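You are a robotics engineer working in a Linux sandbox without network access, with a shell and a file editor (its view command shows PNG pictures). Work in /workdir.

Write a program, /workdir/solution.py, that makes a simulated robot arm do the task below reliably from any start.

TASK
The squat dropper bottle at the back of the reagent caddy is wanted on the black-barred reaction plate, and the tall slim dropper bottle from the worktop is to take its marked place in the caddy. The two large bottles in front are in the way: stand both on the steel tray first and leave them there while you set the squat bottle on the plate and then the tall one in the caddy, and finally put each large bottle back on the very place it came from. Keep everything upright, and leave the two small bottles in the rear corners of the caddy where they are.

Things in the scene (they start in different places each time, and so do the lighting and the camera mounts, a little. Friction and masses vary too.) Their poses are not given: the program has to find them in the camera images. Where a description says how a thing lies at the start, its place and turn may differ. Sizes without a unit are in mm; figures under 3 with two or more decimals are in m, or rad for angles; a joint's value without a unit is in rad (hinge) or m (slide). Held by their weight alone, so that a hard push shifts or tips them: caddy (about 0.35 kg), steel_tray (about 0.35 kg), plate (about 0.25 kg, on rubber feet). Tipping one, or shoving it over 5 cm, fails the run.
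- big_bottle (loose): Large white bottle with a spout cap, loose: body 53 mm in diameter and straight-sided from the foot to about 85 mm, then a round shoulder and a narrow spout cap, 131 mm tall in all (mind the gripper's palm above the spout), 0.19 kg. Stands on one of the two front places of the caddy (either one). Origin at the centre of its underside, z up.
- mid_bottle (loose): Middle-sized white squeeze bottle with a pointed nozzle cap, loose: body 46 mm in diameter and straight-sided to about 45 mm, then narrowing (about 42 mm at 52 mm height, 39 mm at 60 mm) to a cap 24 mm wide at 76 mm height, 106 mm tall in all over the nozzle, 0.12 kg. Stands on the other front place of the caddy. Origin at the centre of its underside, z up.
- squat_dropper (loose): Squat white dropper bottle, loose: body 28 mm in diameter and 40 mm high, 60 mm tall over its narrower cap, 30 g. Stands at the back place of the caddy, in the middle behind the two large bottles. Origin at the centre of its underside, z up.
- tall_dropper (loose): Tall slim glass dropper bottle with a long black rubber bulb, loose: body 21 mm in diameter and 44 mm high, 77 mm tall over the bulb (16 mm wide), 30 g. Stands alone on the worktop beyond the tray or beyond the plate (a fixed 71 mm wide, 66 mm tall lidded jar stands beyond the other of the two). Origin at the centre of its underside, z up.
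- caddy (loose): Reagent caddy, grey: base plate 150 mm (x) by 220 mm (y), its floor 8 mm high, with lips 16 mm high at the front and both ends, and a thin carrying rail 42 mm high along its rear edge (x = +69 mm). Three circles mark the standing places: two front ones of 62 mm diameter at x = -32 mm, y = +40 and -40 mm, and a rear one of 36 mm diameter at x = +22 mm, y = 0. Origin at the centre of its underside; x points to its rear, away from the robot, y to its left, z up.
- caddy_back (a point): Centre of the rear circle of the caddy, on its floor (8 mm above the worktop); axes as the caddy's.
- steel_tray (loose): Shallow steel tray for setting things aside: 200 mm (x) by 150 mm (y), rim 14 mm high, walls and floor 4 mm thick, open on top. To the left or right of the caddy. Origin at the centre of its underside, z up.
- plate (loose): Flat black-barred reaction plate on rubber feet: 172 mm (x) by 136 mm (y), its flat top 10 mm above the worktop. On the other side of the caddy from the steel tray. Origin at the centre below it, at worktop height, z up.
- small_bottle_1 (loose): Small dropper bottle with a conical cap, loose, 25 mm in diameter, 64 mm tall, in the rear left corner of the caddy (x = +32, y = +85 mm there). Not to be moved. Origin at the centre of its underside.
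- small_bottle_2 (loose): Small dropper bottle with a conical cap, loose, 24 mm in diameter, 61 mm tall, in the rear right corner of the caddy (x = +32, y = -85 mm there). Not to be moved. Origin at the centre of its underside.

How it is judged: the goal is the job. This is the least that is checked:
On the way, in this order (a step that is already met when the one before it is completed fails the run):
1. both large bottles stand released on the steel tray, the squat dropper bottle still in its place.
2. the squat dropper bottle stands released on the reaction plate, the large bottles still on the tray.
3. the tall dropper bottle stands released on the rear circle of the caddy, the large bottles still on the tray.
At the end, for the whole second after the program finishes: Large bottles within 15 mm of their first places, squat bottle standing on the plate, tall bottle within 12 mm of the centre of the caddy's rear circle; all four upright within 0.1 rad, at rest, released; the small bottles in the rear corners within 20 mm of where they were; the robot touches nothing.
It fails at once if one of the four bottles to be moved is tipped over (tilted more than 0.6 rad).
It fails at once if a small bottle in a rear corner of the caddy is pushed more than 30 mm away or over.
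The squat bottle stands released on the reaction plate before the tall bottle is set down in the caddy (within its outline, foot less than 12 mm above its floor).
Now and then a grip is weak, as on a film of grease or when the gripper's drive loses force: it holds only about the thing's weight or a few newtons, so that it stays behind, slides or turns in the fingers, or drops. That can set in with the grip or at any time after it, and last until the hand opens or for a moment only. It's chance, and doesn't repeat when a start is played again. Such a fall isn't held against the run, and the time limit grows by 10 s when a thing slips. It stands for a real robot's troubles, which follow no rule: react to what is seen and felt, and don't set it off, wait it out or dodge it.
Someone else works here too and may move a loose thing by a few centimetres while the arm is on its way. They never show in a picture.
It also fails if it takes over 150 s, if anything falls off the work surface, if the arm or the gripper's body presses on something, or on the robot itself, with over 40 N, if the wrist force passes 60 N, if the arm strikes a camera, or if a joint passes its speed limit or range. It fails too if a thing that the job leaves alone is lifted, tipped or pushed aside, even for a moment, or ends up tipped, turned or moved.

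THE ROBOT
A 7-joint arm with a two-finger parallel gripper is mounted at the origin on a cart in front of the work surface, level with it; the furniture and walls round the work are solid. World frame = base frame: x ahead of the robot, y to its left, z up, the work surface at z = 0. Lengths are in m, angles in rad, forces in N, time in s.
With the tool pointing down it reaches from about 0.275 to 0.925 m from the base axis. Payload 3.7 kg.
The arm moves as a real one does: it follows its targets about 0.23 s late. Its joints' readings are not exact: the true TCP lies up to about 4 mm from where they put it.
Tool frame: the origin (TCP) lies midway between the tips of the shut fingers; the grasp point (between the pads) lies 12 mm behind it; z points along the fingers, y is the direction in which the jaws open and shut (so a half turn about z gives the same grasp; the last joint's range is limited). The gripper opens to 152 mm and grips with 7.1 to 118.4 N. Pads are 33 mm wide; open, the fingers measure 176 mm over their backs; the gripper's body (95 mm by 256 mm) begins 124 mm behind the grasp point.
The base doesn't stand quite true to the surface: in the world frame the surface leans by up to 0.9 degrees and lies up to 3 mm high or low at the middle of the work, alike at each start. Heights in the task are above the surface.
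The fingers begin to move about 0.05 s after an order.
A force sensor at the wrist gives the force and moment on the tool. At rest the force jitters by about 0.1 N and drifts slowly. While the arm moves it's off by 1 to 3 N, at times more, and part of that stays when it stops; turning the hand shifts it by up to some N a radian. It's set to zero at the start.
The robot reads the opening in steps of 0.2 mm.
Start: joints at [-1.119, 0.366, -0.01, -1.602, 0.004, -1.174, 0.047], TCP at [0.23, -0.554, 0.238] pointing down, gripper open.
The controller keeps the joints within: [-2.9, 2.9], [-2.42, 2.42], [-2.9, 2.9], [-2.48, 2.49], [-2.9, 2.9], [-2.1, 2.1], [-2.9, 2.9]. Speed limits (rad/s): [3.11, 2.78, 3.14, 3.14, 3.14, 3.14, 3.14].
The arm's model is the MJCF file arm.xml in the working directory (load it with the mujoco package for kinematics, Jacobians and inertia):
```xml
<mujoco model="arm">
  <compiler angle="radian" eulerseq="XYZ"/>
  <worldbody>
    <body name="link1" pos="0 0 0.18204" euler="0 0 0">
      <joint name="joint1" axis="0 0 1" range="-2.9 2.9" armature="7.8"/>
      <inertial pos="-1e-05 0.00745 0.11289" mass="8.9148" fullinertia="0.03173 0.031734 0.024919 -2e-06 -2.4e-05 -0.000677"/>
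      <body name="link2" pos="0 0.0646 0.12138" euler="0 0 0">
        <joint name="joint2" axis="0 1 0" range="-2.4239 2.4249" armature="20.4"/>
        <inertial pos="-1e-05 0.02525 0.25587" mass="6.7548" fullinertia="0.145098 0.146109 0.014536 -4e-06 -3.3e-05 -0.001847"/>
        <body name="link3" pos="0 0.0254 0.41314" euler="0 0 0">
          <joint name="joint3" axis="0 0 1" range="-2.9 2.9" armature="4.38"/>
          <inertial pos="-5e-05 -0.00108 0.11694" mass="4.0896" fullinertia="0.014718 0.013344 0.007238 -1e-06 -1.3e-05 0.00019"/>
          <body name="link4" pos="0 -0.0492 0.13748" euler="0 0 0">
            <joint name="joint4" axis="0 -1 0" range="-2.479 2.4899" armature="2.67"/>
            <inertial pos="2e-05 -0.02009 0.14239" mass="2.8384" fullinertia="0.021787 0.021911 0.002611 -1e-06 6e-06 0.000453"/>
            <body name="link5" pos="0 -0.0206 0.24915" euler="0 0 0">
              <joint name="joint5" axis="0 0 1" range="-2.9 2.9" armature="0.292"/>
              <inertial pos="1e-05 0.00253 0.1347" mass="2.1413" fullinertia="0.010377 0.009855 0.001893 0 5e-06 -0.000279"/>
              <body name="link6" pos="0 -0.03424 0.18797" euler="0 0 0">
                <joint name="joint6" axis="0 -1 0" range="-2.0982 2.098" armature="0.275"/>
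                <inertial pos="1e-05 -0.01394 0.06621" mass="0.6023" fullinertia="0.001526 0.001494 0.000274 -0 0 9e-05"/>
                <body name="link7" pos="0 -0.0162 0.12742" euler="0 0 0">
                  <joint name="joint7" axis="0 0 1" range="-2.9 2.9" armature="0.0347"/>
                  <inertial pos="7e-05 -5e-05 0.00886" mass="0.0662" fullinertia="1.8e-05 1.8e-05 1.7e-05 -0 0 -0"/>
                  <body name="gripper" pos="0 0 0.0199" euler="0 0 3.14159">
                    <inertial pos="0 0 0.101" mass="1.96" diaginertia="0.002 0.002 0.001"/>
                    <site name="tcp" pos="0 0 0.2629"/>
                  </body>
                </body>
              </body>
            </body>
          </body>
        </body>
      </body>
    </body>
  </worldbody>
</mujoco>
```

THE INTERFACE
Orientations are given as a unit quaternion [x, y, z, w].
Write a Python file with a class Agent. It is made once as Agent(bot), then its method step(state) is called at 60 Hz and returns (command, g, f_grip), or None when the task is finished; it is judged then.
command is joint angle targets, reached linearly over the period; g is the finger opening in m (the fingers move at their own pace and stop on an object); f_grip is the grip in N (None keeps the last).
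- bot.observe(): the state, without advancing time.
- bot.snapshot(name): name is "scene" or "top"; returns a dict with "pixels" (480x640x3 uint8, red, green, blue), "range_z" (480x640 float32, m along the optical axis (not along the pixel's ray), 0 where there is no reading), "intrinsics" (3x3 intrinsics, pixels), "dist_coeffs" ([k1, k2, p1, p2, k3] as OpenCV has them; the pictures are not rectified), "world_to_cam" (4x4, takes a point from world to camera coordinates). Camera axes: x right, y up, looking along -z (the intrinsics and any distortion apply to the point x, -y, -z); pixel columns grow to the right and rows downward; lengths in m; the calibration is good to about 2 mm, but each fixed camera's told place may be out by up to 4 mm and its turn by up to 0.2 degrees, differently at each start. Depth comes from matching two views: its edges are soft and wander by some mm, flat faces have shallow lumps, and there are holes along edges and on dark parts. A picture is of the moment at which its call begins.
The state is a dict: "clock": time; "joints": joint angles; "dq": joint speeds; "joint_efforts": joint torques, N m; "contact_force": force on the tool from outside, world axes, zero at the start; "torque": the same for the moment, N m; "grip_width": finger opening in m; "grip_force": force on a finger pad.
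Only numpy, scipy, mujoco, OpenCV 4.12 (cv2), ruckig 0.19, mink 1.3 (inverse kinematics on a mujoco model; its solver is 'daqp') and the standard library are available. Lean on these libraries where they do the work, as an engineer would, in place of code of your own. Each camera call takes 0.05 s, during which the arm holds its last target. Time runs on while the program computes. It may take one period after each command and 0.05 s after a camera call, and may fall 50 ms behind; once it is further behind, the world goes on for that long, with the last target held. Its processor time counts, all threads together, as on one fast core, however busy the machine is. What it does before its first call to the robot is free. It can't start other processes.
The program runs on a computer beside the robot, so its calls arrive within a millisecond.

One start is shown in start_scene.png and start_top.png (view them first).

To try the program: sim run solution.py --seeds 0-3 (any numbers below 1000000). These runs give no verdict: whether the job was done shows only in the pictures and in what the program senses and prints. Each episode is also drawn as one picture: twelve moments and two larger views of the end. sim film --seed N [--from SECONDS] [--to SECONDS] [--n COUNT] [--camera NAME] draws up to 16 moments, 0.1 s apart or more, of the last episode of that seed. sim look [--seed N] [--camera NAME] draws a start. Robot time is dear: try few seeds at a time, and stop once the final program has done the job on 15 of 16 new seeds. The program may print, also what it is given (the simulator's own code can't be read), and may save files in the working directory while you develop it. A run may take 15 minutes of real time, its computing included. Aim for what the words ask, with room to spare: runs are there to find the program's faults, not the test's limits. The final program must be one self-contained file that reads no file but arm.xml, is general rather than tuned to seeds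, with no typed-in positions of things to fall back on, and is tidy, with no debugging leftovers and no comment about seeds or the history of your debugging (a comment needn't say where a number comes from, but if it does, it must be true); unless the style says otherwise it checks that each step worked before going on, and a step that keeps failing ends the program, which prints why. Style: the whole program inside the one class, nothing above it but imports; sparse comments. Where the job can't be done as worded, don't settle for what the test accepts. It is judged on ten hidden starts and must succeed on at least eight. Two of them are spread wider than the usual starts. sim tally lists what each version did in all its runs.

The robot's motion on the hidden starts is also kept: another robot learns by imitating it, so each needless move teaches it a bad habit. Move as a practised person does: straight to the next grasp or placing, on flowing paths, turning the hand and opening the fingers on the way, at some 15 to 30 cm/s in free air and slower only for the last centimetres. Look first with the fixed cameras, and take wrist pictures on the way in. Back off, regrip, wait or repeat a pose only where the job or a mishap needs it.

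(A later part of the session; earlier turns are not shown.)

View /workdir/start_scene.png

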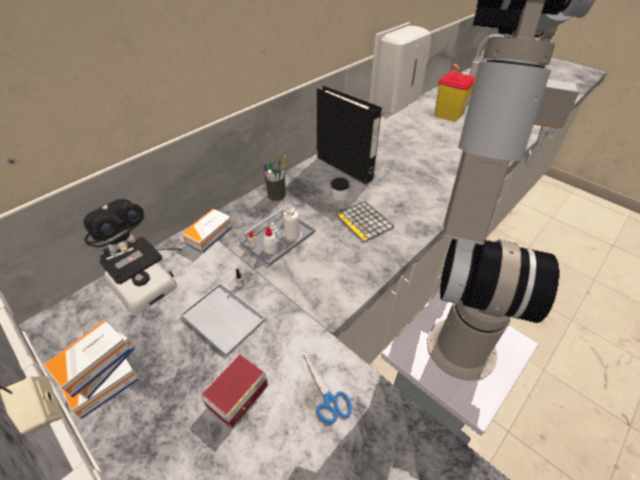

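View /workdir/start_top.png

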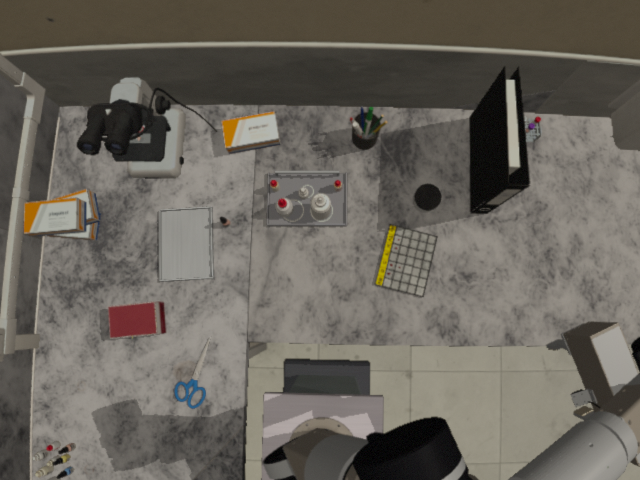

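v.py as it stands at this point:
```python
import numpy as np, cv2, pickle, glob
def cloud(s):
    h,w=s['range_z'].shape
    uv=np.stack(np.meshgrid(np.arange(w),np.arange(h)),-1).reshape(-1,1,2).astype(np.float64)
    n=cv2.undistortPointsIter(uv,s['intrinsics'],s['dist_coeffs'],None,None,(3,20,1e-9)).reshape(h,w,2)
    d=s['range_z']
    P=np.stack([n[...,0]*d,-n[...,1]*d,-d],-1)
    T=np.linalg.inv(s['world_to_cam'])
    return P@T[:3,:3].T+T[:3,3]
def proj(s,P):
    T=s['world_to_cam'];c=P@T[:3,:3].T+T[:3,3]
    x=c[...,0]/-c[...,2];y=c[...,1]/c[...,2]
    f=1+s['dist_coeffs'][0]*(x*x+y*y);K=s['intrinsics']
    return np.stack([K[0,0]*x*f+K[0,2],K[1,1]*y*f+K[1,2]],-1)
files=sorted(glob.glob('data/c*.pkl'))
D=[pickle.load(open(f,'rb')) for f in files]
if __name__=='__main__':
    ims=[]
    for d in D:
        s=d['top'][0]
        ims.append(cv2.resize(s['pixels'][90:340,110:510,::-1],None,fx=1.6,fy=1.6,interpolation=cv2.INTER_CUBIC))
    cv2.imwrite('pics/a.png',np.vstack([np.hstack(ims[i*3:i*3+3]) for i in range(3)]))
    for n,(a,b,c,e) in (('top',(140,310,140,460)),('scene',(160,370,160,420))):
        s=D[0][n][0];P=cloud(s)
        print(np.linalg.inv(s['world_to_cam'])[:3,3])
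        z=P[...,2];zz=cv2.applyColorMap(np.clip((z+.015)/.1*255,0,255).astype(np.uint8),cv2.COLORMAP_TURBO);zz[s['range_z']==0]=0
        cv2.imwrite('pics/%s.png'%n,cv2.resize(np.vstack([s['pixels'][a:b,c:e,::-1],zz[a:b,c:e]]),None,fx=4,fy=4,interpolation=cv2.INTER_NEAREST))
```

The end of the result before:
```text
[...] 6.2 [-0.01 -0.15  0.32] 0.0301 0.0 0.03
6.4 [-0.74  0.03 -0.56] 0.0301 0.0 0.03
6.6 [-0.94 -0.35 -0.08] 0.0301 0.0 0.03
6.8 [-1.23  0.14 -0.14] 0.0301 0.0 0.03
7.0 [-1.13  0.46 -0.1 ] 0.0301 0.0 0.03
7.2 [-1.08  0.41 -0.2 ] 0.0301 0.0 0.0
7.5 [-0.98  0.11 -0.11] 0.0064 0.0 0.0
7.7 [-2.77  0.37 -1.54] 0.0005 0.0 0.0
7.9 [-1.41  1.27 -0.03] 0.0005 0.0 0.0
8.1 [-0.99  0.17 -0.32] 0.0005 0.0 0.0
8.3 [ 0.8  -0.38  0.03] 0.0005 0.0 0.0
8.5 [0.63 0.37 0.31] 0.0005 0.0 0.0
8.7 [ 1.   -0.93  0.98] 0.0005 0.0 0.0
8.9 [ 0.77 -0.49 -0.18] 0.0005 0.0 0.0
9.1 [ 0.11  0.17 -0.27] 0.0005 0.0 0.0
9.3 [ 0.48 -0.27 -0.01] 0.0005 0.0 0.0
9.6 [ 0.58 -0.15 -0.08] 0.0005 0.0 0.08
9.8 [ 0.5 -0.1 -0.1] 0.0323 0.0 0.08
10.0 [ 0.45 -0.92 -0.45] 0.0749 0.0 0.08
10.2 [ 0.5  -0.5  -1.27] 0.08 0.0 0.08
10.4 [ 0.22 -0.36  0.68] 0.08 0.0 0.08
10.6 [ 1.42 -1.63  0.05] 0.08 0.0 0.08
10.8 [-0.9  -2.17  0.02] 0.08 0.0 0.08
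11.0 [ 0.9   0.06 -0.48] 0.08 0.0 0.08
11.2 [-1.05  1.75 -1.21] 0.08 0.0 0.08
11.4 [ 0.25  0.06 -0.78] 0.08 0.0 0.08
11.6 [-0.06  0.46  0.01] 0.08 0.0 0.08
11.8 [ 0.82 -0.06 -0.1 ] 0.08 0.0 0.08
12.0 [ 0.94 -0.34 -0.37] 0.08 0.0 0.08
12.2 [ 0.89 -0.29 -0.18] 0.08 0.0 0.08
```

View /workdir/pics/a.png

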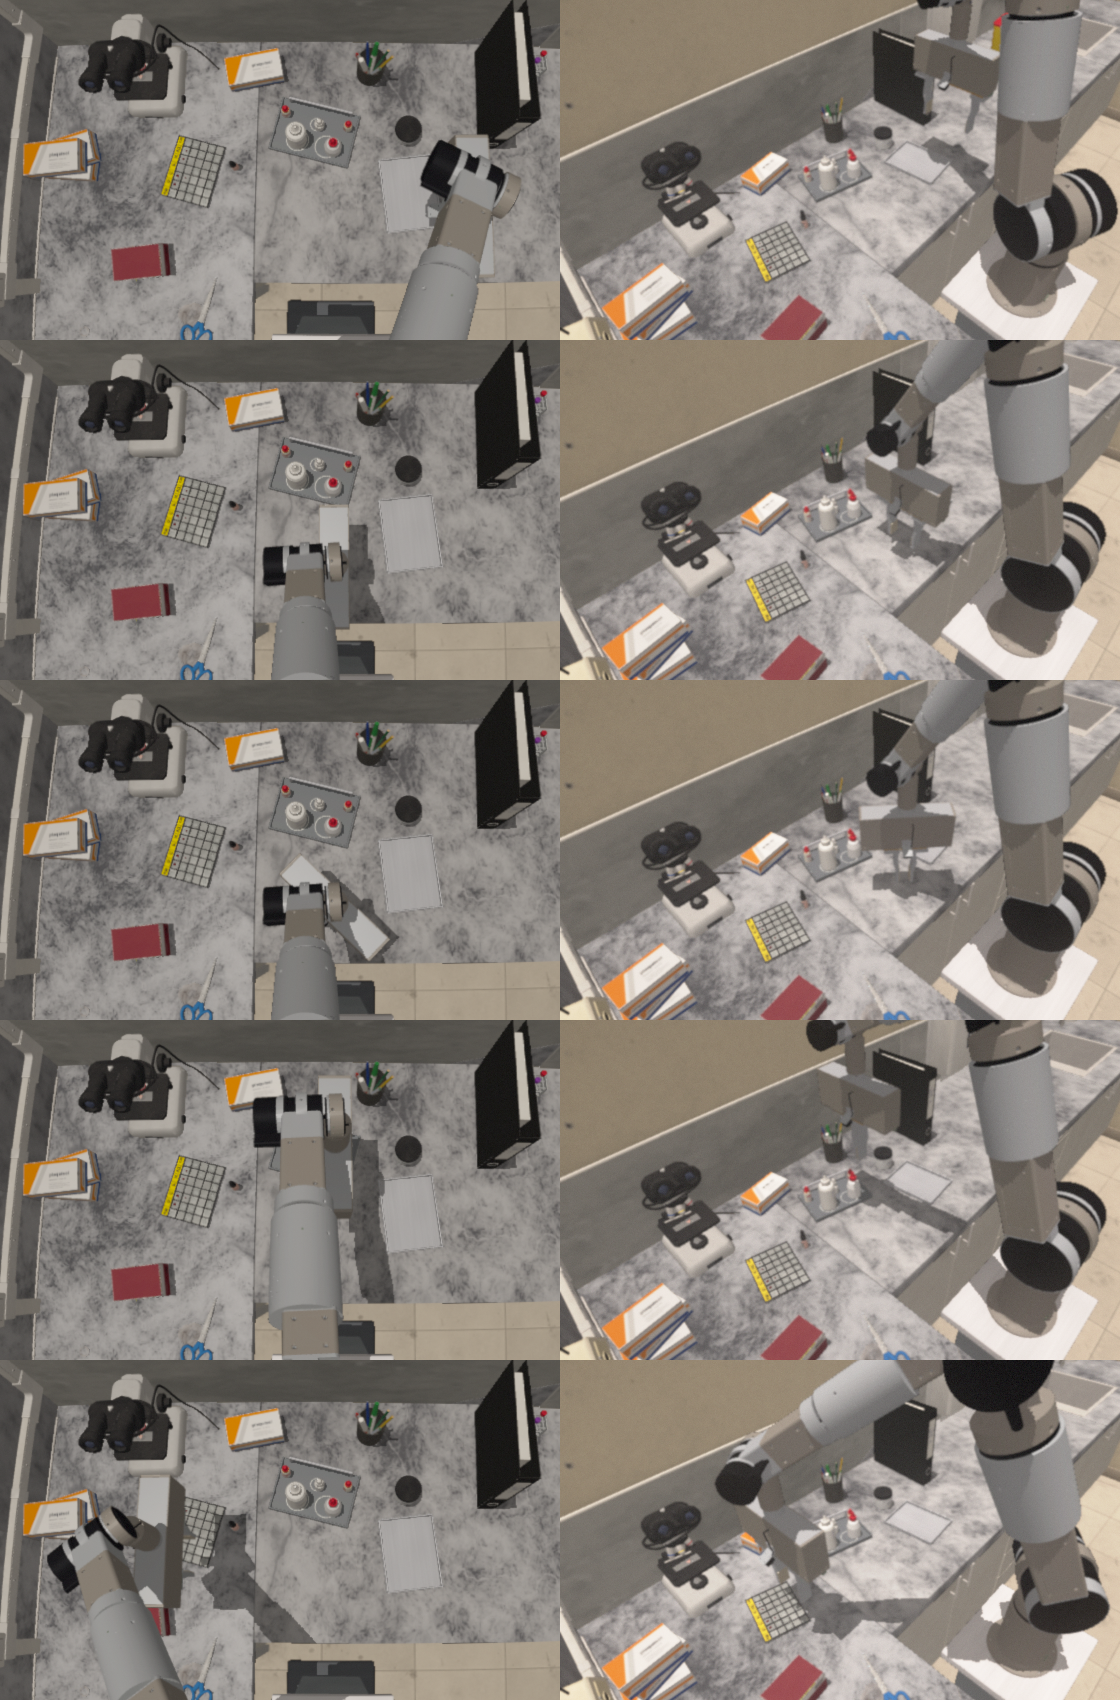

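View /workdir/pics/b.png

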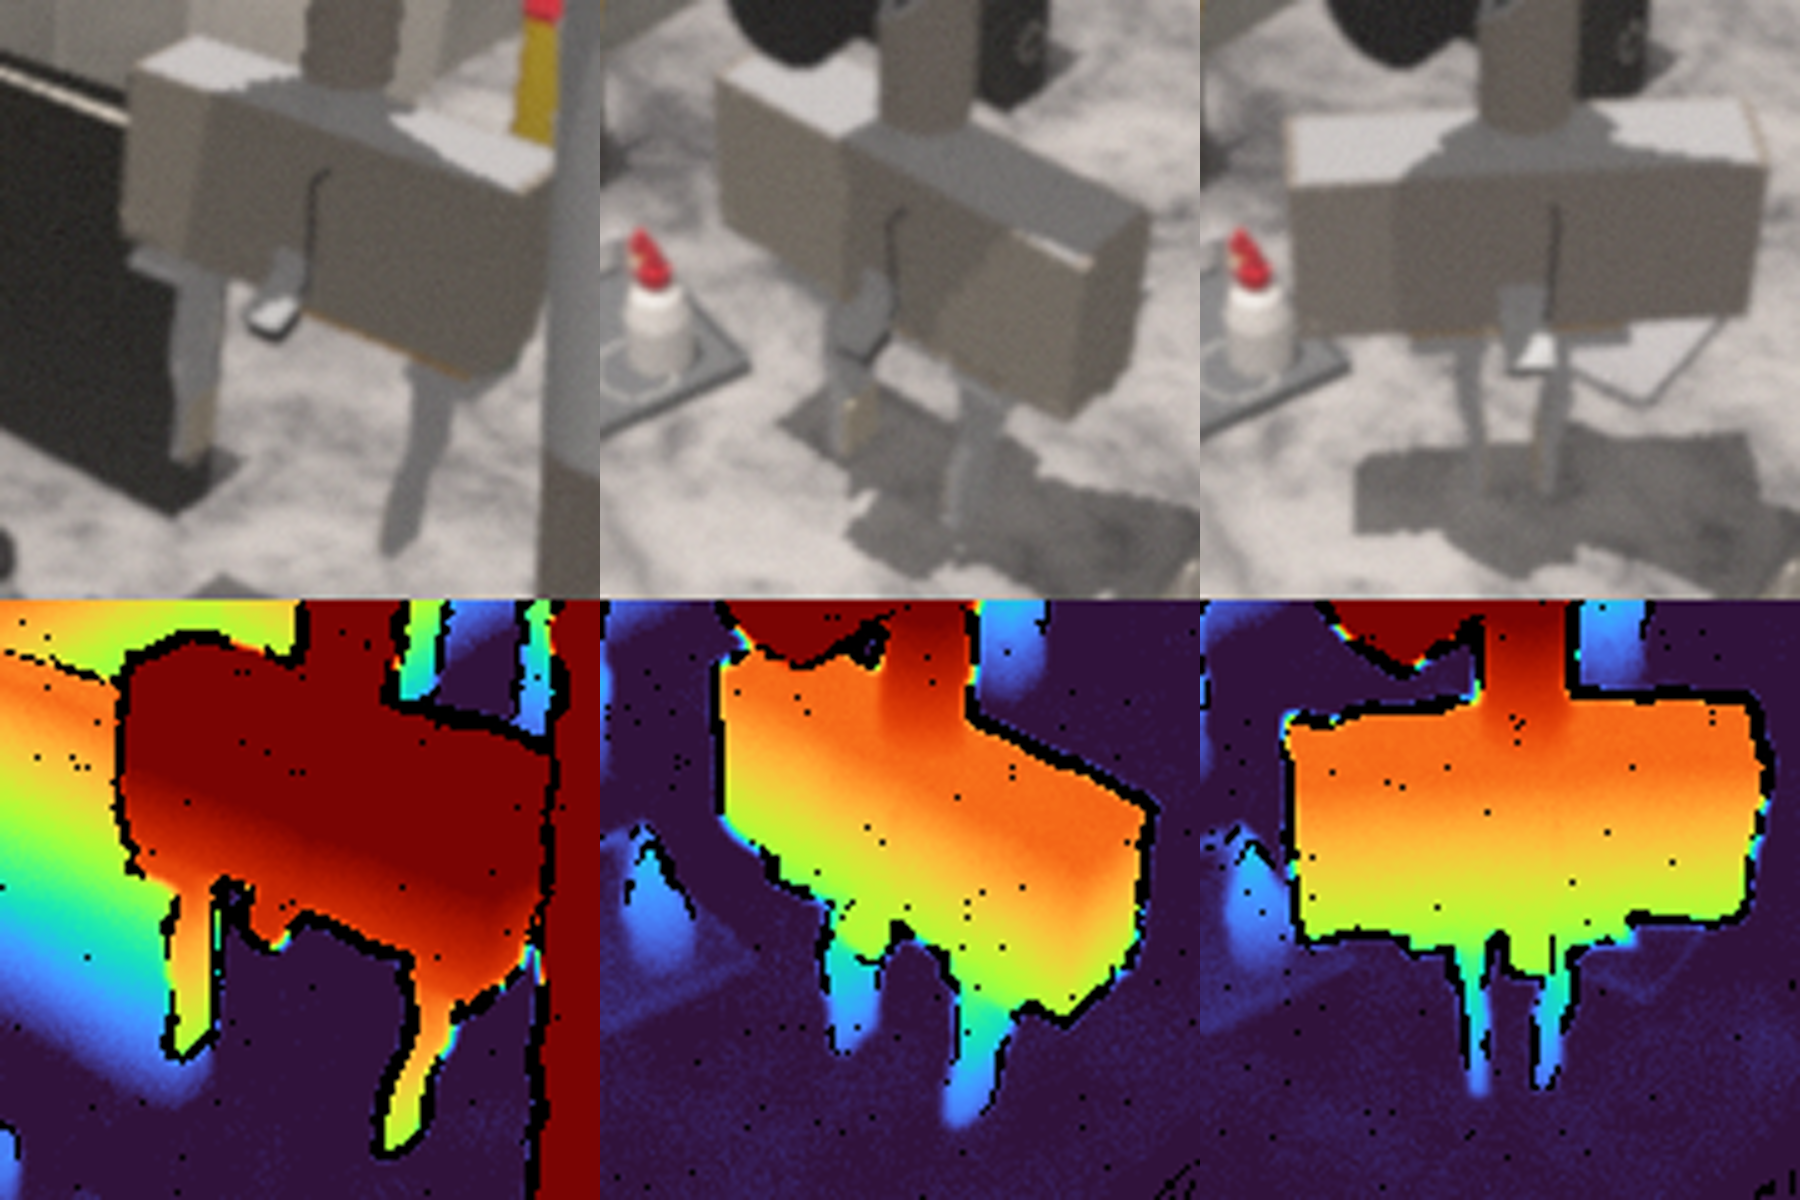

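```bash
cd /workdir; python -c "import matplotlib" ; cat > p3.py <<'E'
from v import *
import mujoco
m=mujoco.MjModel.from_xml_path('arm.xml');d=mujoco.MjData(m)
log,sn=pickle.load(open('data/probe.pkl','rb'))
rows=[]
for x in sn:
    d.qpos[:]=x[0]['joints'];mujoco.mj_kinematics(m,d);p=d.site_xpos[0].copy();R=d.site_xmat[0].reshape(3,3).copy()
    print(p-x[1][:3])
    im=np.full((3,400,400,3),255,np.uint8)
    for k,col in((2,(255,0,0)),(3,(0,0,255))):
        P=(cloud(x[k])[x[k]['range_z']>0]-p)@R
        P=P[(abs(P[:,0])<.15)&(abs(P[:,1])<.16)&(P[:,2]<.005)&(P[:,2]>-.3)]*1200
        for i,(a,b,o) in enumerate(((0,2,380),(1,2,380),(0,1,200))):
            im[i][(P[:,b]+o).astype(int),(P[:,a]+200).astype(int)]=col
        P/=1200
        t=P[(abs(P[:,0])<.02)&(abs(P[:,1])<.11)&(abs(P[:,1])>.05)&(P[:,2]<-.2)&(P[:,2]>-.27)]
        s=P[(abs(P[:,1])<.11)&(abs(P[:,1])>.04)&(P[:,2]<-.15)&(P[:,2]>-.23)]
        e=P[(abs(P[:,0])<.025)&(abs(P[:,1])>.11)&(P[:,2]<-.15)&(P[:,2]>-.23)]
        print(k,[(len(a),np.percentile(a[:,i],[25,50,75]).round(4)) for a,i in((t,2),(s,0),(e,1)) if len(a)>5])
    for i in range(3):
        for g in range(20,400,60): im[i][g,::4]=0;im[i][::4,g]=0
    rows.append(np.vstack(im))
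cv2.imwrite('pics/a.png',np.hstack(rows))
E
python p3.py
```

View /workdir/pics/a.png

View /workdir/pics/film_11_0.png

```text
[-4.83345321e-04 -8.18438975e-05 -1.56147200e-04]
2 [(293, array([-0.2633, -0.2618, -0.2606])), (15, array([-0.0751,  0.0425,  0.0629]))]
3 [(227, array([-0.261 , -0.2602, -0.2593])), (1041, array([-0.0341, -0.0323, -0.0307])), (186, array([0.1324, 0.1334, 0.1349]))]
[ 1.22569713e-04 -1.99212798e-04  7.46482536e-05]
2 [(971, array([-0.264 , -0.2626, -0.2612])), (43, array([-0.0338, -0.0328,  0.0291]))]
3 [(350, array([-0.2636, -0.2627, -0.2617])), (794, array([-0.0313, -0.03  , -0.0286])), (184, array([0.1329, 0.1337, 0.1343]))]
[ 8.33754782e-05 -4.18304146e-05  2.03381638e-05]
2 [(916, array([-0.2636, -0.2622, -0.2609])), (20, array([-0.03  , -0.0279,  0.0299])), (7, array([-0.1335, -0.1334, -0.0026]))]
3 [(364, array([-0.2628, -0.2619, -0.2609])), (1031, array([-0.0371, -0.0359, -0.0346])), (26, array([-0.1187,  0.1299,  0.1353]))]
[-0.00016341  0.00024952 -0.00010027]
2 [(707, array([-0.264 , -0.2629, -0.2617])), (6, array([0.0312, 0.0315, 0.0316])), (35, array([0.1251, 0.1256, 0.1261]))]
3 [(302, array([-0.2609, -0.2603, -0.2595])), (814, array([-0.0305, -0.0297, -0.0288])), (320, array([0.1315, 0.133 , 0.1341]))]
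[-1.54604411e-04  9.31344415e-05  9.04972932e-06]
2 [(1210, array([-0.2636, -0.2624, -0.2613])), (707, array([0.0282, 0.0293, 0.0304])), (31, array([-0.1375, -0.1305,  0.1134]))]
3 [(393, array([-0.2639, -0.2631, -0.2625])), (700, array([-0.0298, -0.0285, -0.0276])), (484, array([0.1336, 0.1346, 0.1352]))]
Traceback (most recent call last):
  File "<string>", line 1, in <module>
    import matplotlib
ModuleNotFoundError: No module named 'matplotlib'
```

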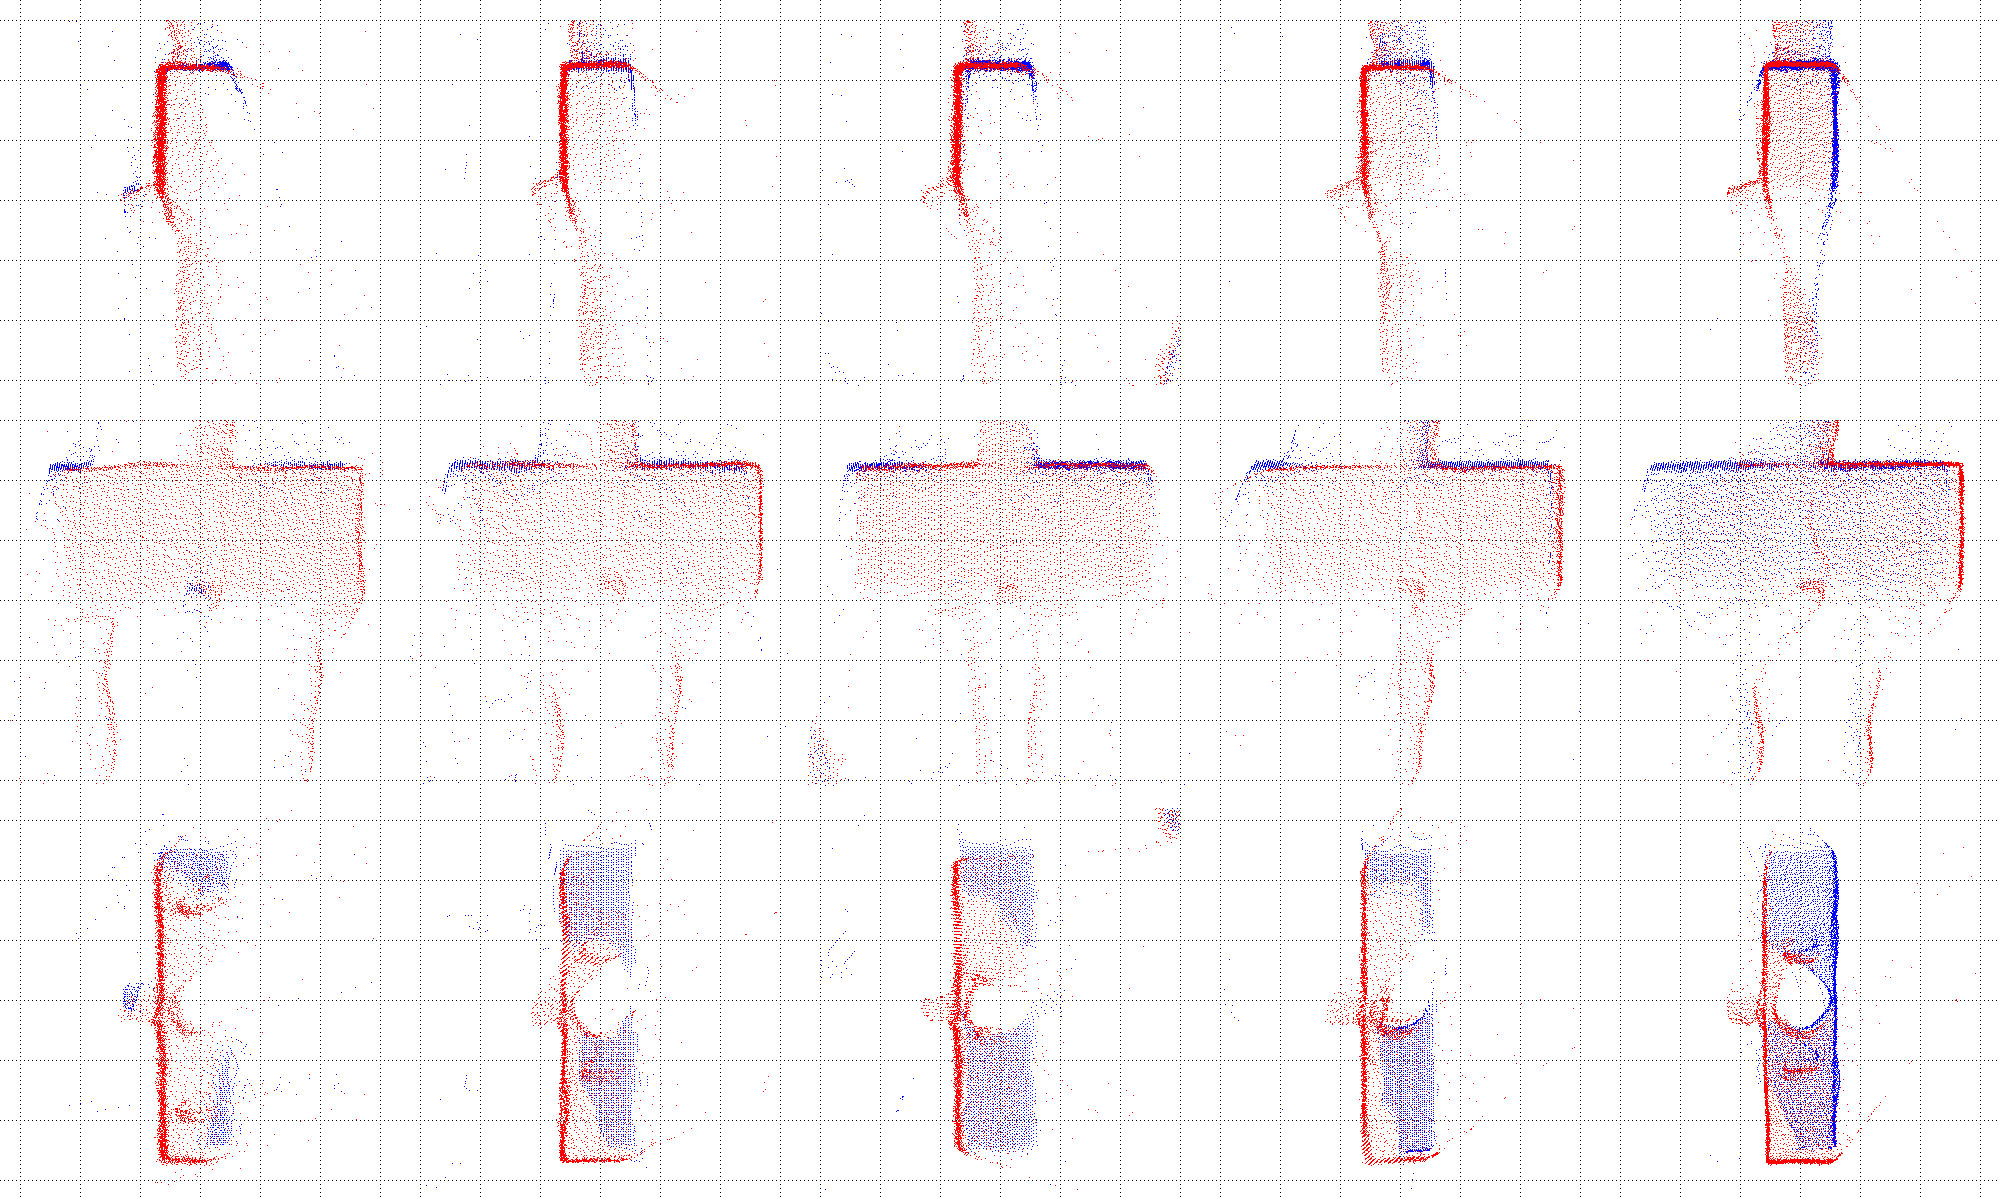

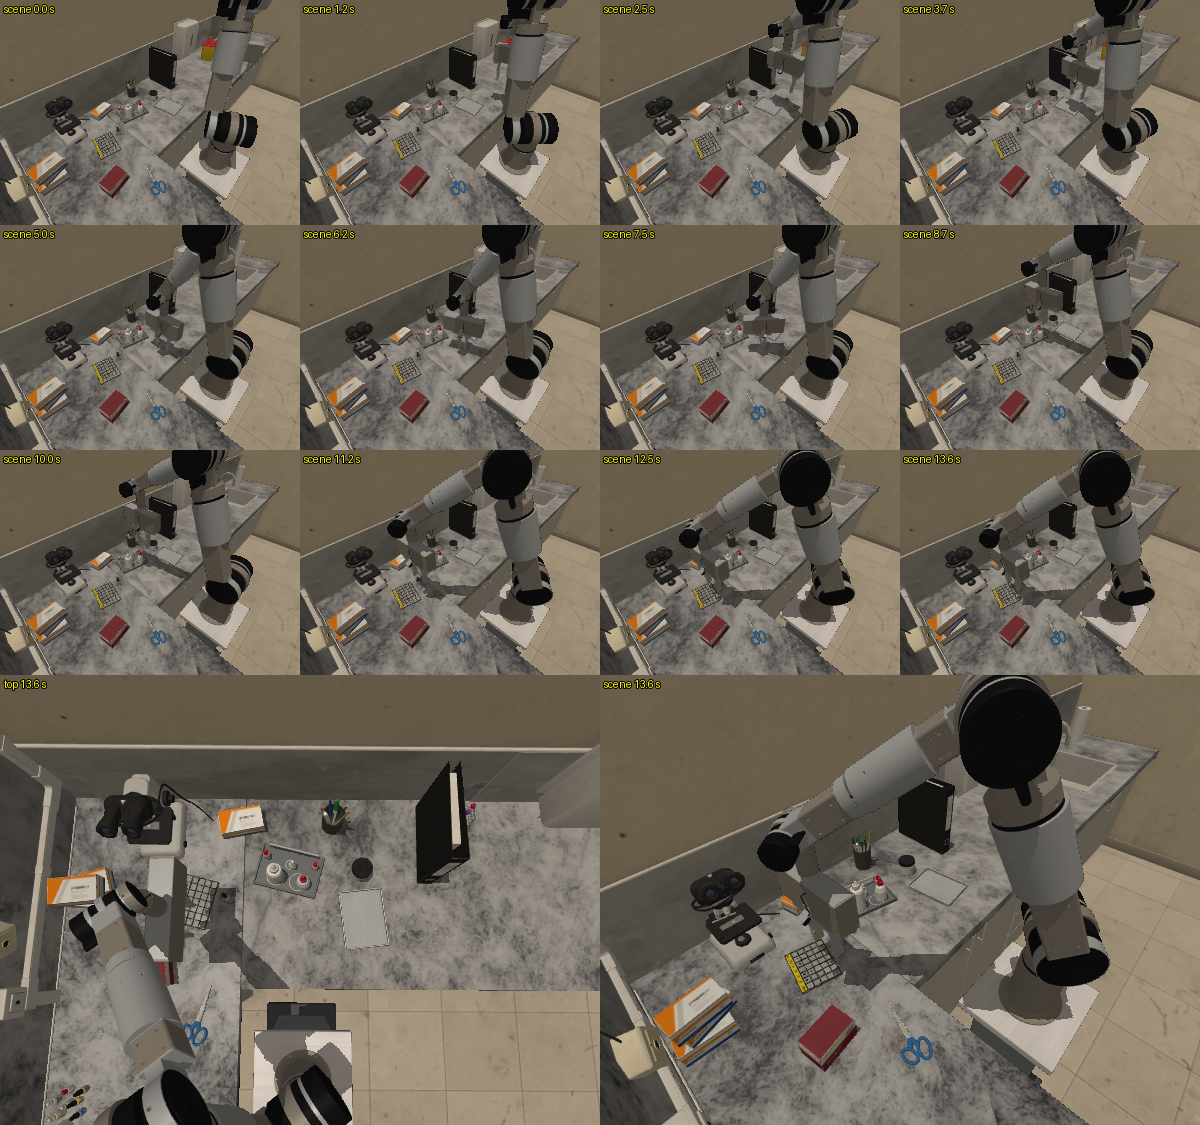

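```bash
cd /workdir; cat > per.py <<'E'
from types import SimpleNamespace as Record

import cv2
import numpy as np
from scipy import ndimage
from scipy.spatial.transform import Rotation


class Agent:
    # Bottle outlines as (height, radius) in mm.
    OUTLINES = {
        "big": [(0, 26.5), (85, 26.5), (95, 24), (102, 16), (113, 15), (116, 7), (131, 4)],
        "mid": [(0, 23), (45, 23), (52, 21), (60, 19.5), (68, 15), (76, 12), (85, 11), (90, 6), (106, 3)],
        "squat": [(0, 14), (38, 14), (43, 9), (52, 8), (60, 4)],
        "tall": [(0, 10.5), (42, 10.5), (46, 8), (74, 8), (77, 4)],
        "small_left": [(0, 12.5), (38, 12.5), (44, 9), (52, 8), (64, 3)],
        "small_right": [(0, 12), (36, 12), (42, 9), (50, 8), (61, 3)],
    }
    CELL = 0.003
    BLUR = 1.2

    def __init__(self):
        self.cameras = {}
        self.bottles = {}
        for name, outline in self.OUTLINES.items():
            z, r = np.array(outline).T / 1000
            n = int(z[-1] / 0.003)
            levels = (np.arange(n) + 0.5) * z[-1] / n
            self.bottles[name] = Record(name=name, height=z[-1], radius=r[0], levels=levels,
                                        radii=np.interp(levels, z, r), pos=None)
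        self.caddy = Record(name="caddy", half=np.array([0.075, 0.110]), floor=0.008, rim=0.016, pose=None)
        self.tray = Record(name="tray", half=np.array([0.100, 0.075]), floor=0.004, rim=0.014, pose=None)
        self.plate = Record(name="plate", half=np.array([0.086, 0.068]), floor=0.010, rim=0.010, pose=None)
        self.flats = (self.caddy, self.tray, self.plate)

    @staticmethod
    def turn(angle):
        c, s = np.cos(angle), np.sin(angle)
        return np.array([[c, -s], [s, c]])

    def on(self, pose, local):
        return pose[:2] + np.asarray(local) @ self.turn(pose[2]).T

    def within(self, pose, xy):
        return (xy - pose[:2]) @ self.turn(pose[2])

    def level_camera(self, shot):
        rows, cols = shot["range_z"].shape
        K, dist = shot["intrinsics"], np.asarray(shot["dist_coeffs"])
        u, v = cv2.initInverseRectificationMap(K, dist, None, np.eye(3), (cols, rows), cv2.CV_32FC1)
        pose = np.linalg.inv(shot["world_to_cam"])
        rays = np.dstack([u, -v, -np.ones_like(u)])
        pts = (rays * shot["range_z"][..., None])[::3, ::3].reshape(-1, 3) @ pose[:3, :3].T + pose[:3, 3]
        pts = pts[(pts[:, 0] > 0.25) & (np.hypot(pts[:, 0], pts[:, 1]) < 0.925) & (abs(pts[:, 1]) < 0.55) & (abs(pts[:, 2]) < 0.02)]
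        centre = pts.mean(0)
        A = np.c_[pts[:, :2] - centre[:2], np.ones(len(pts))]
        keep = np.ones(len(pts), bool)
        for band in (0.006, 0.004, 0.003, 0.003, 0.003):
            plane = np.linalg.lstsq(A[keep], pts[keep, 2], rcond=None)[0]
            keep = abs(A @ plane - pts[:, 2]) < band
        tilt = Rotation.from_rotvec([-plane[1], plane[0], 0]).as_matrix()
        shift = np.r_[centre[:2], 0] - tilt @ np.r_[centre[:2], plane[2]]
        axes = tilt @ pose[:3, :3]
        rays = cv2.transform(rays, axes)
        return Record(K=K, dist=dist, axes=axes, origin=tilt @ pose[:3, 3] + shift, rays=rays, tilt=tilt, shift=shift, plane=plane)

    def make_view(self, name, shot):
        if name not in self.cameras:
            self.cameras[name] = self.level_camera(shot)
        cam = self.cameras[name]
        depth = shot["range_z"]
        return Record(name=name, cam=cam, depth=depth, valid=depth > 0, pixels=shot["pixels"],
                      height=np.float32(cam.origin[2]) + depth * cam.rays[..., 2])

    def project(self, cam, pts):
        p = (pts - cam.origin) @ cam.axes
        x, y = -p[..., 0] / p[..., 2], p[..., 1] / p[..., 2]
        r2 = x * x + y * y
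        f = 1 + r2 * (cam.dist[0] + r2 * (cam.dist[1] + r2 * cam.dist[4]))
        return np.stack([cam.K[0, 0] * x * f + cam.K[0, 2], cam.K[1, 1] * y * f + cam.K[1, 2]], -1)

    def window(self, cam, pos, radius, height):
        corners = pos + np.array([(x, y, z) for x in (-radius, radius) for y in (-radius, radius) for z in (0, height)])
        uv = self.project(cam, corners)
        lo = np.clip(uv.min(0).astype(int) - 2, 0, (630, 470))
        hi = np.clip(uv.max(0).astype(int) + 4, lo + 8, (640, 480))
        return np.s_[lo[1]:hi[1], lo[0]:hi[0]]

    def render(self, cam, win, bottle, pos):
        """Height at which each pixel's ray meets the bottle, 0 where it misses."""
        rays = cam.rays[win]
        drop = (pos[2] + bottle.levels[::-1] - cam.origin[2]).astype(np.float32)[:, None, None]
        dx = rays[..., 0] / rays[..., 2] * drop + np.float32(cam.origin[0] - pos[0])
        dy = rays[..., 1] / rays[..., 2] * drop + np.float32(cam.origin[1] - pos[1])
        radii = bottle.radii[::-1].astype(np.float32)[:, None, None]
        cover = np.maximum.accumulate(np.clip((radii - np.sqrt(dx * dx + dy * dy)) / 0.003 + 0.5, 0, 1))
        return cover.mean(0) * np.float32(bottle.height) + cover[-1] * np.float32(pos[2])

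    def support(self, xy):
        floor = np.zeros(xy.shape[:-1], np.float32)
        for flat in self.flats:
            if flat.pose is not None:
                floor[(abs(self.within(flat.pose, xy)) < flat.half).all(-1)] = flat.floor
        return floor

    def backdrop(self, cam, win, bottle):
        rays = cam.rays[win]
        at = lambda z: cam.origin[:2] + rays[..., :2] / rays[..., 2:] * (z - cam.origin[2])
        back = self.support(at(0.006))
        if self.caddy.pose is not None:
            rail = abs(self.within(self.caddy.pose, at(0.040)) - (0.069, 0))
            back[(rail < (0.004, 0.095)).all(-1)] = 0.040
        for other in self.bottles.values():
            if other is not bottle and other.pos is not None:
                own = self.window(cam, other.pos, other.radius, other.height)
                both = [slice(max(a.start, b.start), min(a.stop, b.stop)) for a, b in zip(win, own)]
                if all(s.stop > s.start for s in both):
                    part = back[tuple(slice(s.start - w.start, s.stop - w.start) for s, w in zip(both, win))]
                    np.maximum(part, self.render(cam, tuple(both), other, other.pos), out=part)
        return back

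    def soften(self, image):
        return cv2.GaussianBlur(image, (0, 0), self.BLUR)

    @staticmethod
    def misfit(error):
        return np.minimum(abs(error), 0.025)

    def fit_bottle(self, view, bottle, pos, free=2, dbg=None):
        cam, pos = view.cam, np.array(pos, float)
        win = self.window(cam, pos, bottle.radius + 0.008, bottle.height + 0.005)
        seen, valid = view.height[win], view.valid[win]
        back = self.backdrop(cam, win, bottle)
        draw = lambda p: self.soften(np.maximum(back, self.render(cam, win, bottle, p)))
        for _ in range(6):
            model = draw(pos)
            J = np.stack([(draw(pos + 0.001 * e) - model)[valid] / 0.001 for e in np.eye(3)[:free]], 1)
            error = (seen - model)[valid]
            weighted = J.T / (1 + (error / 0.008) ** 2)
            step = np.linalg.solve(weighted @ J + np.eye(free), weighted @ error)
            pos[:free] += np.clip(1.3 * step, -0.005, 0.005)
            if abs(step).max() < 0.0002:
                break
        back = self.soften(back)
        body = model - back > 0.002
        full = self.misfit(model - back)
        gain = (self.misfit(seen - back) - self.misfit(seen - model))[valid & body].sum()
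        rim = cv2.dilate(body.astype(np.uint8), np.ones((5, 5))) > 0
        if dbg is not None: dbg.append((seen*valid,model,view.pixels[win]))
        return Record(pos=pos, visible=full[valid].sum() / (full.sum() + 1e-6), match=gain / (full[valid].sum() + 1e-6),
                      error=self.misfit(seen - model)[valid & rim].mean() if (valid & rim).any() else 1.0)

    def search_bottle(self, view, bottle, pos, reach):
        cam = view.cam
        win = self.window(cam, pos, bottle.radius + reach, bottle.height)
        own = self.window(cam, pos, bottle.radius, bottle.height)
        shape = self.soften(np.maximum(self.render(cam, own, bottle, pos), np.float32(pos[2])))
        seen, valid = view.height[win], view.valid[win]
        back = self.soften(self.backdrop(cam, win, bottle))
        r, c = np.nonzero(shape[::2, ::2] > pos[2] + 0.01)
        levels = shape[::2, ::2][r, c]
        du, dv = np.meshgrid(np.arange(0, seen.shape[1] - shape.shape[1] + 1, 2), np.arange(0, seen.shape[0] - shape.shape[0] + 1, 2))
        index = (dv * seen.shape[1] + du).reshape(-1, 1) + 2 * (r * seen.shape[1] + c)
        s, b = seen.ravel()[index], back.ravel()[index]
        gain = ((self.misfit(s - b) - self.misfit(s - np.maximum(b, levels))) * valid.ravel()[index]).sum(1)
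        best = gain.argmax()
        middle = pos + (0, 0, bottle.height / 2)
        u, v = self.project(cam, middle) + (du.flat[best] + win[1].start - own[1].start, dv.flat[best] + win[0].start - own[0].start)
        ray = cam.rays[int(np.clip(v + .5, 0, 479)), int(np.clip(u + .5, 0, 639))]
        xy = cam.origin[:2] + ray[:2] / ray[2] * (middle[2] - cam.origin[2])
        return self.fit_bottle(view, bottle, np.r_[xy, self.support(xy)])

    def plan_view(self, view, centre, half, z, cell, yaw=0.0):
        nx, ny = (np.asarray(half) / cell).astype(int)
        local = np.stack(np.meshgrid(np.arange(-nx, nx + 1), np.arange(-ny, ny + 1), indexing="ij"), -1) * cell
        xy = self.on(np.r_[centre, yaw], local)
        uv = self.project(view.cam, np.dstack([xy, np.full(xy.shape[:2], z)])).astype(np.float32)
        low = view.valid & (abs(view.height) < 0.022)
        tall = cv2.dilate((view.valid & ~low).view(np.uint8), np.ones((5, 5)))
        clear = cv2.remap((low & (tall == 0)).view(np.uint8), uv, None, cv2.INTER_NEAREST)
        return xy, uv, clear.astype(np.float32)

    def match_flat(self, view, flat, centre, reach, yaws, cell=0.004):
        size = np.hypot(*flat.half) + 0.015
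        xy, uv, clear = self.plan_view(view, centre, size + np.asarray(reach) * np.ones(2), flat.floor, cell)
        seen = cv2.remap(view.height, uv, None, cv2.INTER_NEAREST)
        for other in self.flats:
            if other is not flat and other.pose is not None:
                clear[(abs(self.within(other.pose, xy)) < other.half + 0.004).all(-1)] = 0
        n = int(size / cell)
        grid = np.stack(np.meshgrid(*[np.arange(-n, n + 1) * cell] * 2, indexing="ij"), -1)
        best = None
        for yaw in yaws:
            local = abs(grid @ self.turn(yaw)) - flat.half
            edge = np.maximum(local[..., 0], local[..., 1])
            shape = flat.floor * np.clip(0.5 - edge / 0.008, 0, 1) + 0.4 * (flat.rim - flat.floor) * np.exp(-((edge + 0.002) / 0.005) ** 2)
            band = np.where(edge < 0.018, np.where(edge > -0.022, 1, 0.2), 0).astype(np.float32)
            shape = shape.astype(np.float32)
            corr = lambda image, kernel: cv2.matchTemplate(image, kernel, cv2.TM_CCORR)
            w, t, tt = corr(clear, band) + 1, corr(clear, band * shape), corr(clear, band * shape ** 2)
            s, st = corr(clear * seen, band), corr(clear * seen, band * shape)
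            gain = 2 * (st - s * t / w) - (tt - t * t / w)
            i, j = np.unravel_index(gain.argmax(), gain.shape)
            if best is None or gain[i, j] > best.gain:
                best = Record(pose=np.r_[xy[i + n, j + n], yaw], gain=gain[i, j], visible=w[i, j] / band.sum(),
                              match=gain[i, j] / (tt - t * t / w + 1e-9)[i, j])
        return best

    def fit_rings(self, view, pose):
        cell = 0.001
        xy, uv, clear = self.plan_view(view, pose[:2], (0.09, 0.10), self.caddy.floor, cell, pose[2])
        grey = np.log(cv2.remap(view.pixels[..., 1].astype(np.float32), uv, None, cv2.INTER_CUBIC).clip(0) + 10)
        ridge = np.clip(cv2.morphologyEx(cv2.GaussianBlur(grey, (0, 0), 1), cv2.MORPH_TOPHAT, cv2.getStructuringElement(cv2.MORPH_ELLIPSE, (11, 11))), 0, 0.25) * clear
        arc = lambda x, y, r: np.c_[x + r * np.cos(np.linspace(0, 2 * np.pi, 40, endpoint=False)), y + r * np.sin(np.linspace(0, 2 * np.pi, 40, endpoint=False))]
        rings = np.vstack([arc(-32, 40, 31), arc(-32, -40, 31), arc(22, 0, 18)])
        shifts = np.stack(np.meshgrid(*[np.arange(-8, 9)] * 2), -1).reshape(-1, 2)
        best = (-1,)
        mid = (np.array(ridge.shape) - 1) / 2
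        for yaw in np.arange(-4, 5) * 0.015:
            at = np.rint(rings @ self.turn(yaw).T + mid).astype(int) + shifts[:, None]
            score = ridge[at[..., 0], at[..., 1]].mean(1)
            best = max(best, (score.max(), yaw, *shifts[score.argmax()] * cell, np.median(score)))
        self.dbg=ridge
        return np.r_[self.on(pose, best[2:4]), pose[2] + best[1]], best[0], best[4]

    def spot(self, view, bottle, lowest):
        height = self.soften(np.where(view.valid, view.height, 0))
        peak = (height == cv2.dilate(height, np.ones((15, 15)))) & (height > lowest) & (height < bottle.height + 0.015)
        rays = view.cam.rays[peak]
        spots = view.cam.origin[:2] + rays[:, :2] / rays[:, 2:] * (height[peak, None] - view.cam.origin[2])
        spots = spots[(spots[:, 0] > 0.275) & (np.hypot(*spots.T) < 0.925)]
        if self.caddy.pose is not None:
            spots = spots[(abs(self.within(self.caddy.pose, spots)) > self.caddy.half).any(1)]
        fits = [self.fit_bottle(view, bottle, np.r_[xy, 0.004]) for xy in spots]
        fits.sort(key=lambda f: f.error - 0.01 * f.match)
        print(' spot',len(fits),[(f.pos[:2].round(3).tolist(),round(float(f.error*1e3),1),round(float(f.match),2)) for f in fits[:3]])
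        return fits[0]

    def survey(self, top, scene):
        B = self.bottles
        big = self.spot(top, B["big"], 0.09).pos
        yaws = np.arange(-0.7, 0.71, 0.1)
        fine = np.arange(-3, 4) * 0.02
        pose = self.match_flat(top, self.caddy, big[:2], 0.09, yaws).pose
        m = self.match_flat(top, self.caddy, pose[:2], 0.01, pose[2] + fine, 0.002)
        self.caddy.pose, *s = self.fit_rings(top, m.pose)
        print(' caddy', m, (self.caddy.pose-m.pose).round(4), s)
        side = np.sign(self.within(self.caddy.pose, big[:2])[1])
        places = {"big": (-0.032, 0.04 * side), "mid": (-0.032, -0.04 * side), "squat": (0.022, 0), "small_left": (0.032, 0.085), "small_right": (0.032, -0.085)}
        for name, place in places.items():
            B[name].pos = np.r_[self.on(self.caddy.pose, place), self.caddy.floor]
        for name in places:
            B[name].pos = self.search_bottle(top, B[name], B[name].pos, 0.025).pos
        B["tall"].pos = self.spot(top, B["tall"], 0.02).pos * (1, 1, 0)
        options = []
        for side in (1, -1):
            options.append([self.match_flat(top, flat, self.caddy.pose[:2] + (-0.05, 0.35 * s), (0.22, 0.2), yaws, 0.005)
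                            for flat, s in ((self.tray, side), (self.plate, -side))])
        print(' opts',[[(round(float(m.gain*1e3),1),round(float(m.match),2)) for m in o] for o in options])
        for flat, m in zip((self.tray, self.plate), max(options, key=lambda pair: pair[0].gain + pair[1].gain)):
            flat.pose = self.match_flat(top, flat, m.pose[:2], 0.01, m.pose[2] + fine, 0.003).pose
E
cat > t1.py <<'E'
from v import *
import time,per
cv2.setNumThreads(1)
np.set_printoptions(suppress=True,precision=4,linewidth=200)
ims=[];tiles=[]
for d in D:
    a=per.Agent();t=time.process_time()
    V=[a.make_view(n,d[n][k]) for k in(0,1) for n in('top','scene')]
    print('level',time.process_time()-t,V[0].cam.plane,V[1].cam.plane)
    a.survey(V[0],V[1]);print(' t',time.process_time()-t)
    dbg=[]
    for b in a.bottles.values():
        F=[a.fit_bottle(v,b,b.pos,dbg=dbg if i<2 else None) for i,v in enumerate(V)]
        print('  %-11s'%b.name,(a.within(a.caddy.pose,b.pos[:2])*1e3).round(1),*[((f.pos-b.pos)[:2]*1e3).round(1) for f in F],[round(float(f.match),2) for f in F[:2]],[round(float(f.visible),2) for f in F[:2]])
    for f in a.flats:
        m=a.match_flat(V[1],f,f.pose[:2],.04,f.pose[2]+np.arange(-2,3)*.05);print('  ',f.name,f.pose,m.pose-f.pose,round(m.match,2))
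    p,*s=a.fit_rings(V[1],a.caddy.pose);print('   ring scene',p-a.caddy.pose,s)
    im=cv2.resize(V[0].pixels[...,::-1],None,fx=2,fy=2,interpolation=cv2.INTER_CUBIC)
    pr=lambda xy,z:(a.project(V[0].cam,np.c_[xy,np.full(len(xy),z)])*2+.5).round().astype(np.int32)
    for f,c in zip(a.flats,((0,255,0),(255,0,0),(0,0,255))):
        cv2.polylines(im,[pr(a.on(f.pose,f.half*[[1,1],[1,-1],[-1,-1],[-1,1]]),f.rim)],True,c)
    for b in a.bottles.values(): cv2.circle(im,pr(b.pos[None,:2],b.pos[2]+b.height)[0],1,(0,255,255),-1)
    ims.append(im[260:660,290:950])
    col=lambda z:cv2.applyColorMap(np.clip(z/.14*255,0,255).astype(np.uint8),cv2.COLORMAP_TURBO)
    if len(tiles)<2: tiles.append(np.hstack([np.vstack([cv2.resize(np.pad(i,((0,70-i.shape[0]),(0,50-i.shape[1]),(0,0))),None,fx=4,fy=4,interpolation=0) for i in(p[...,::-1],col(s),col(m))]) for s,m,p in dbg[:10]]))
cv2.imwrite('pics/a.png',np.vstack([np.hstack(ims[i*3:i*3+3]) for i in range(3)]))
cv2.imwrite('pics/b.png',np.vstack(tiles))
E
python t1.py
```

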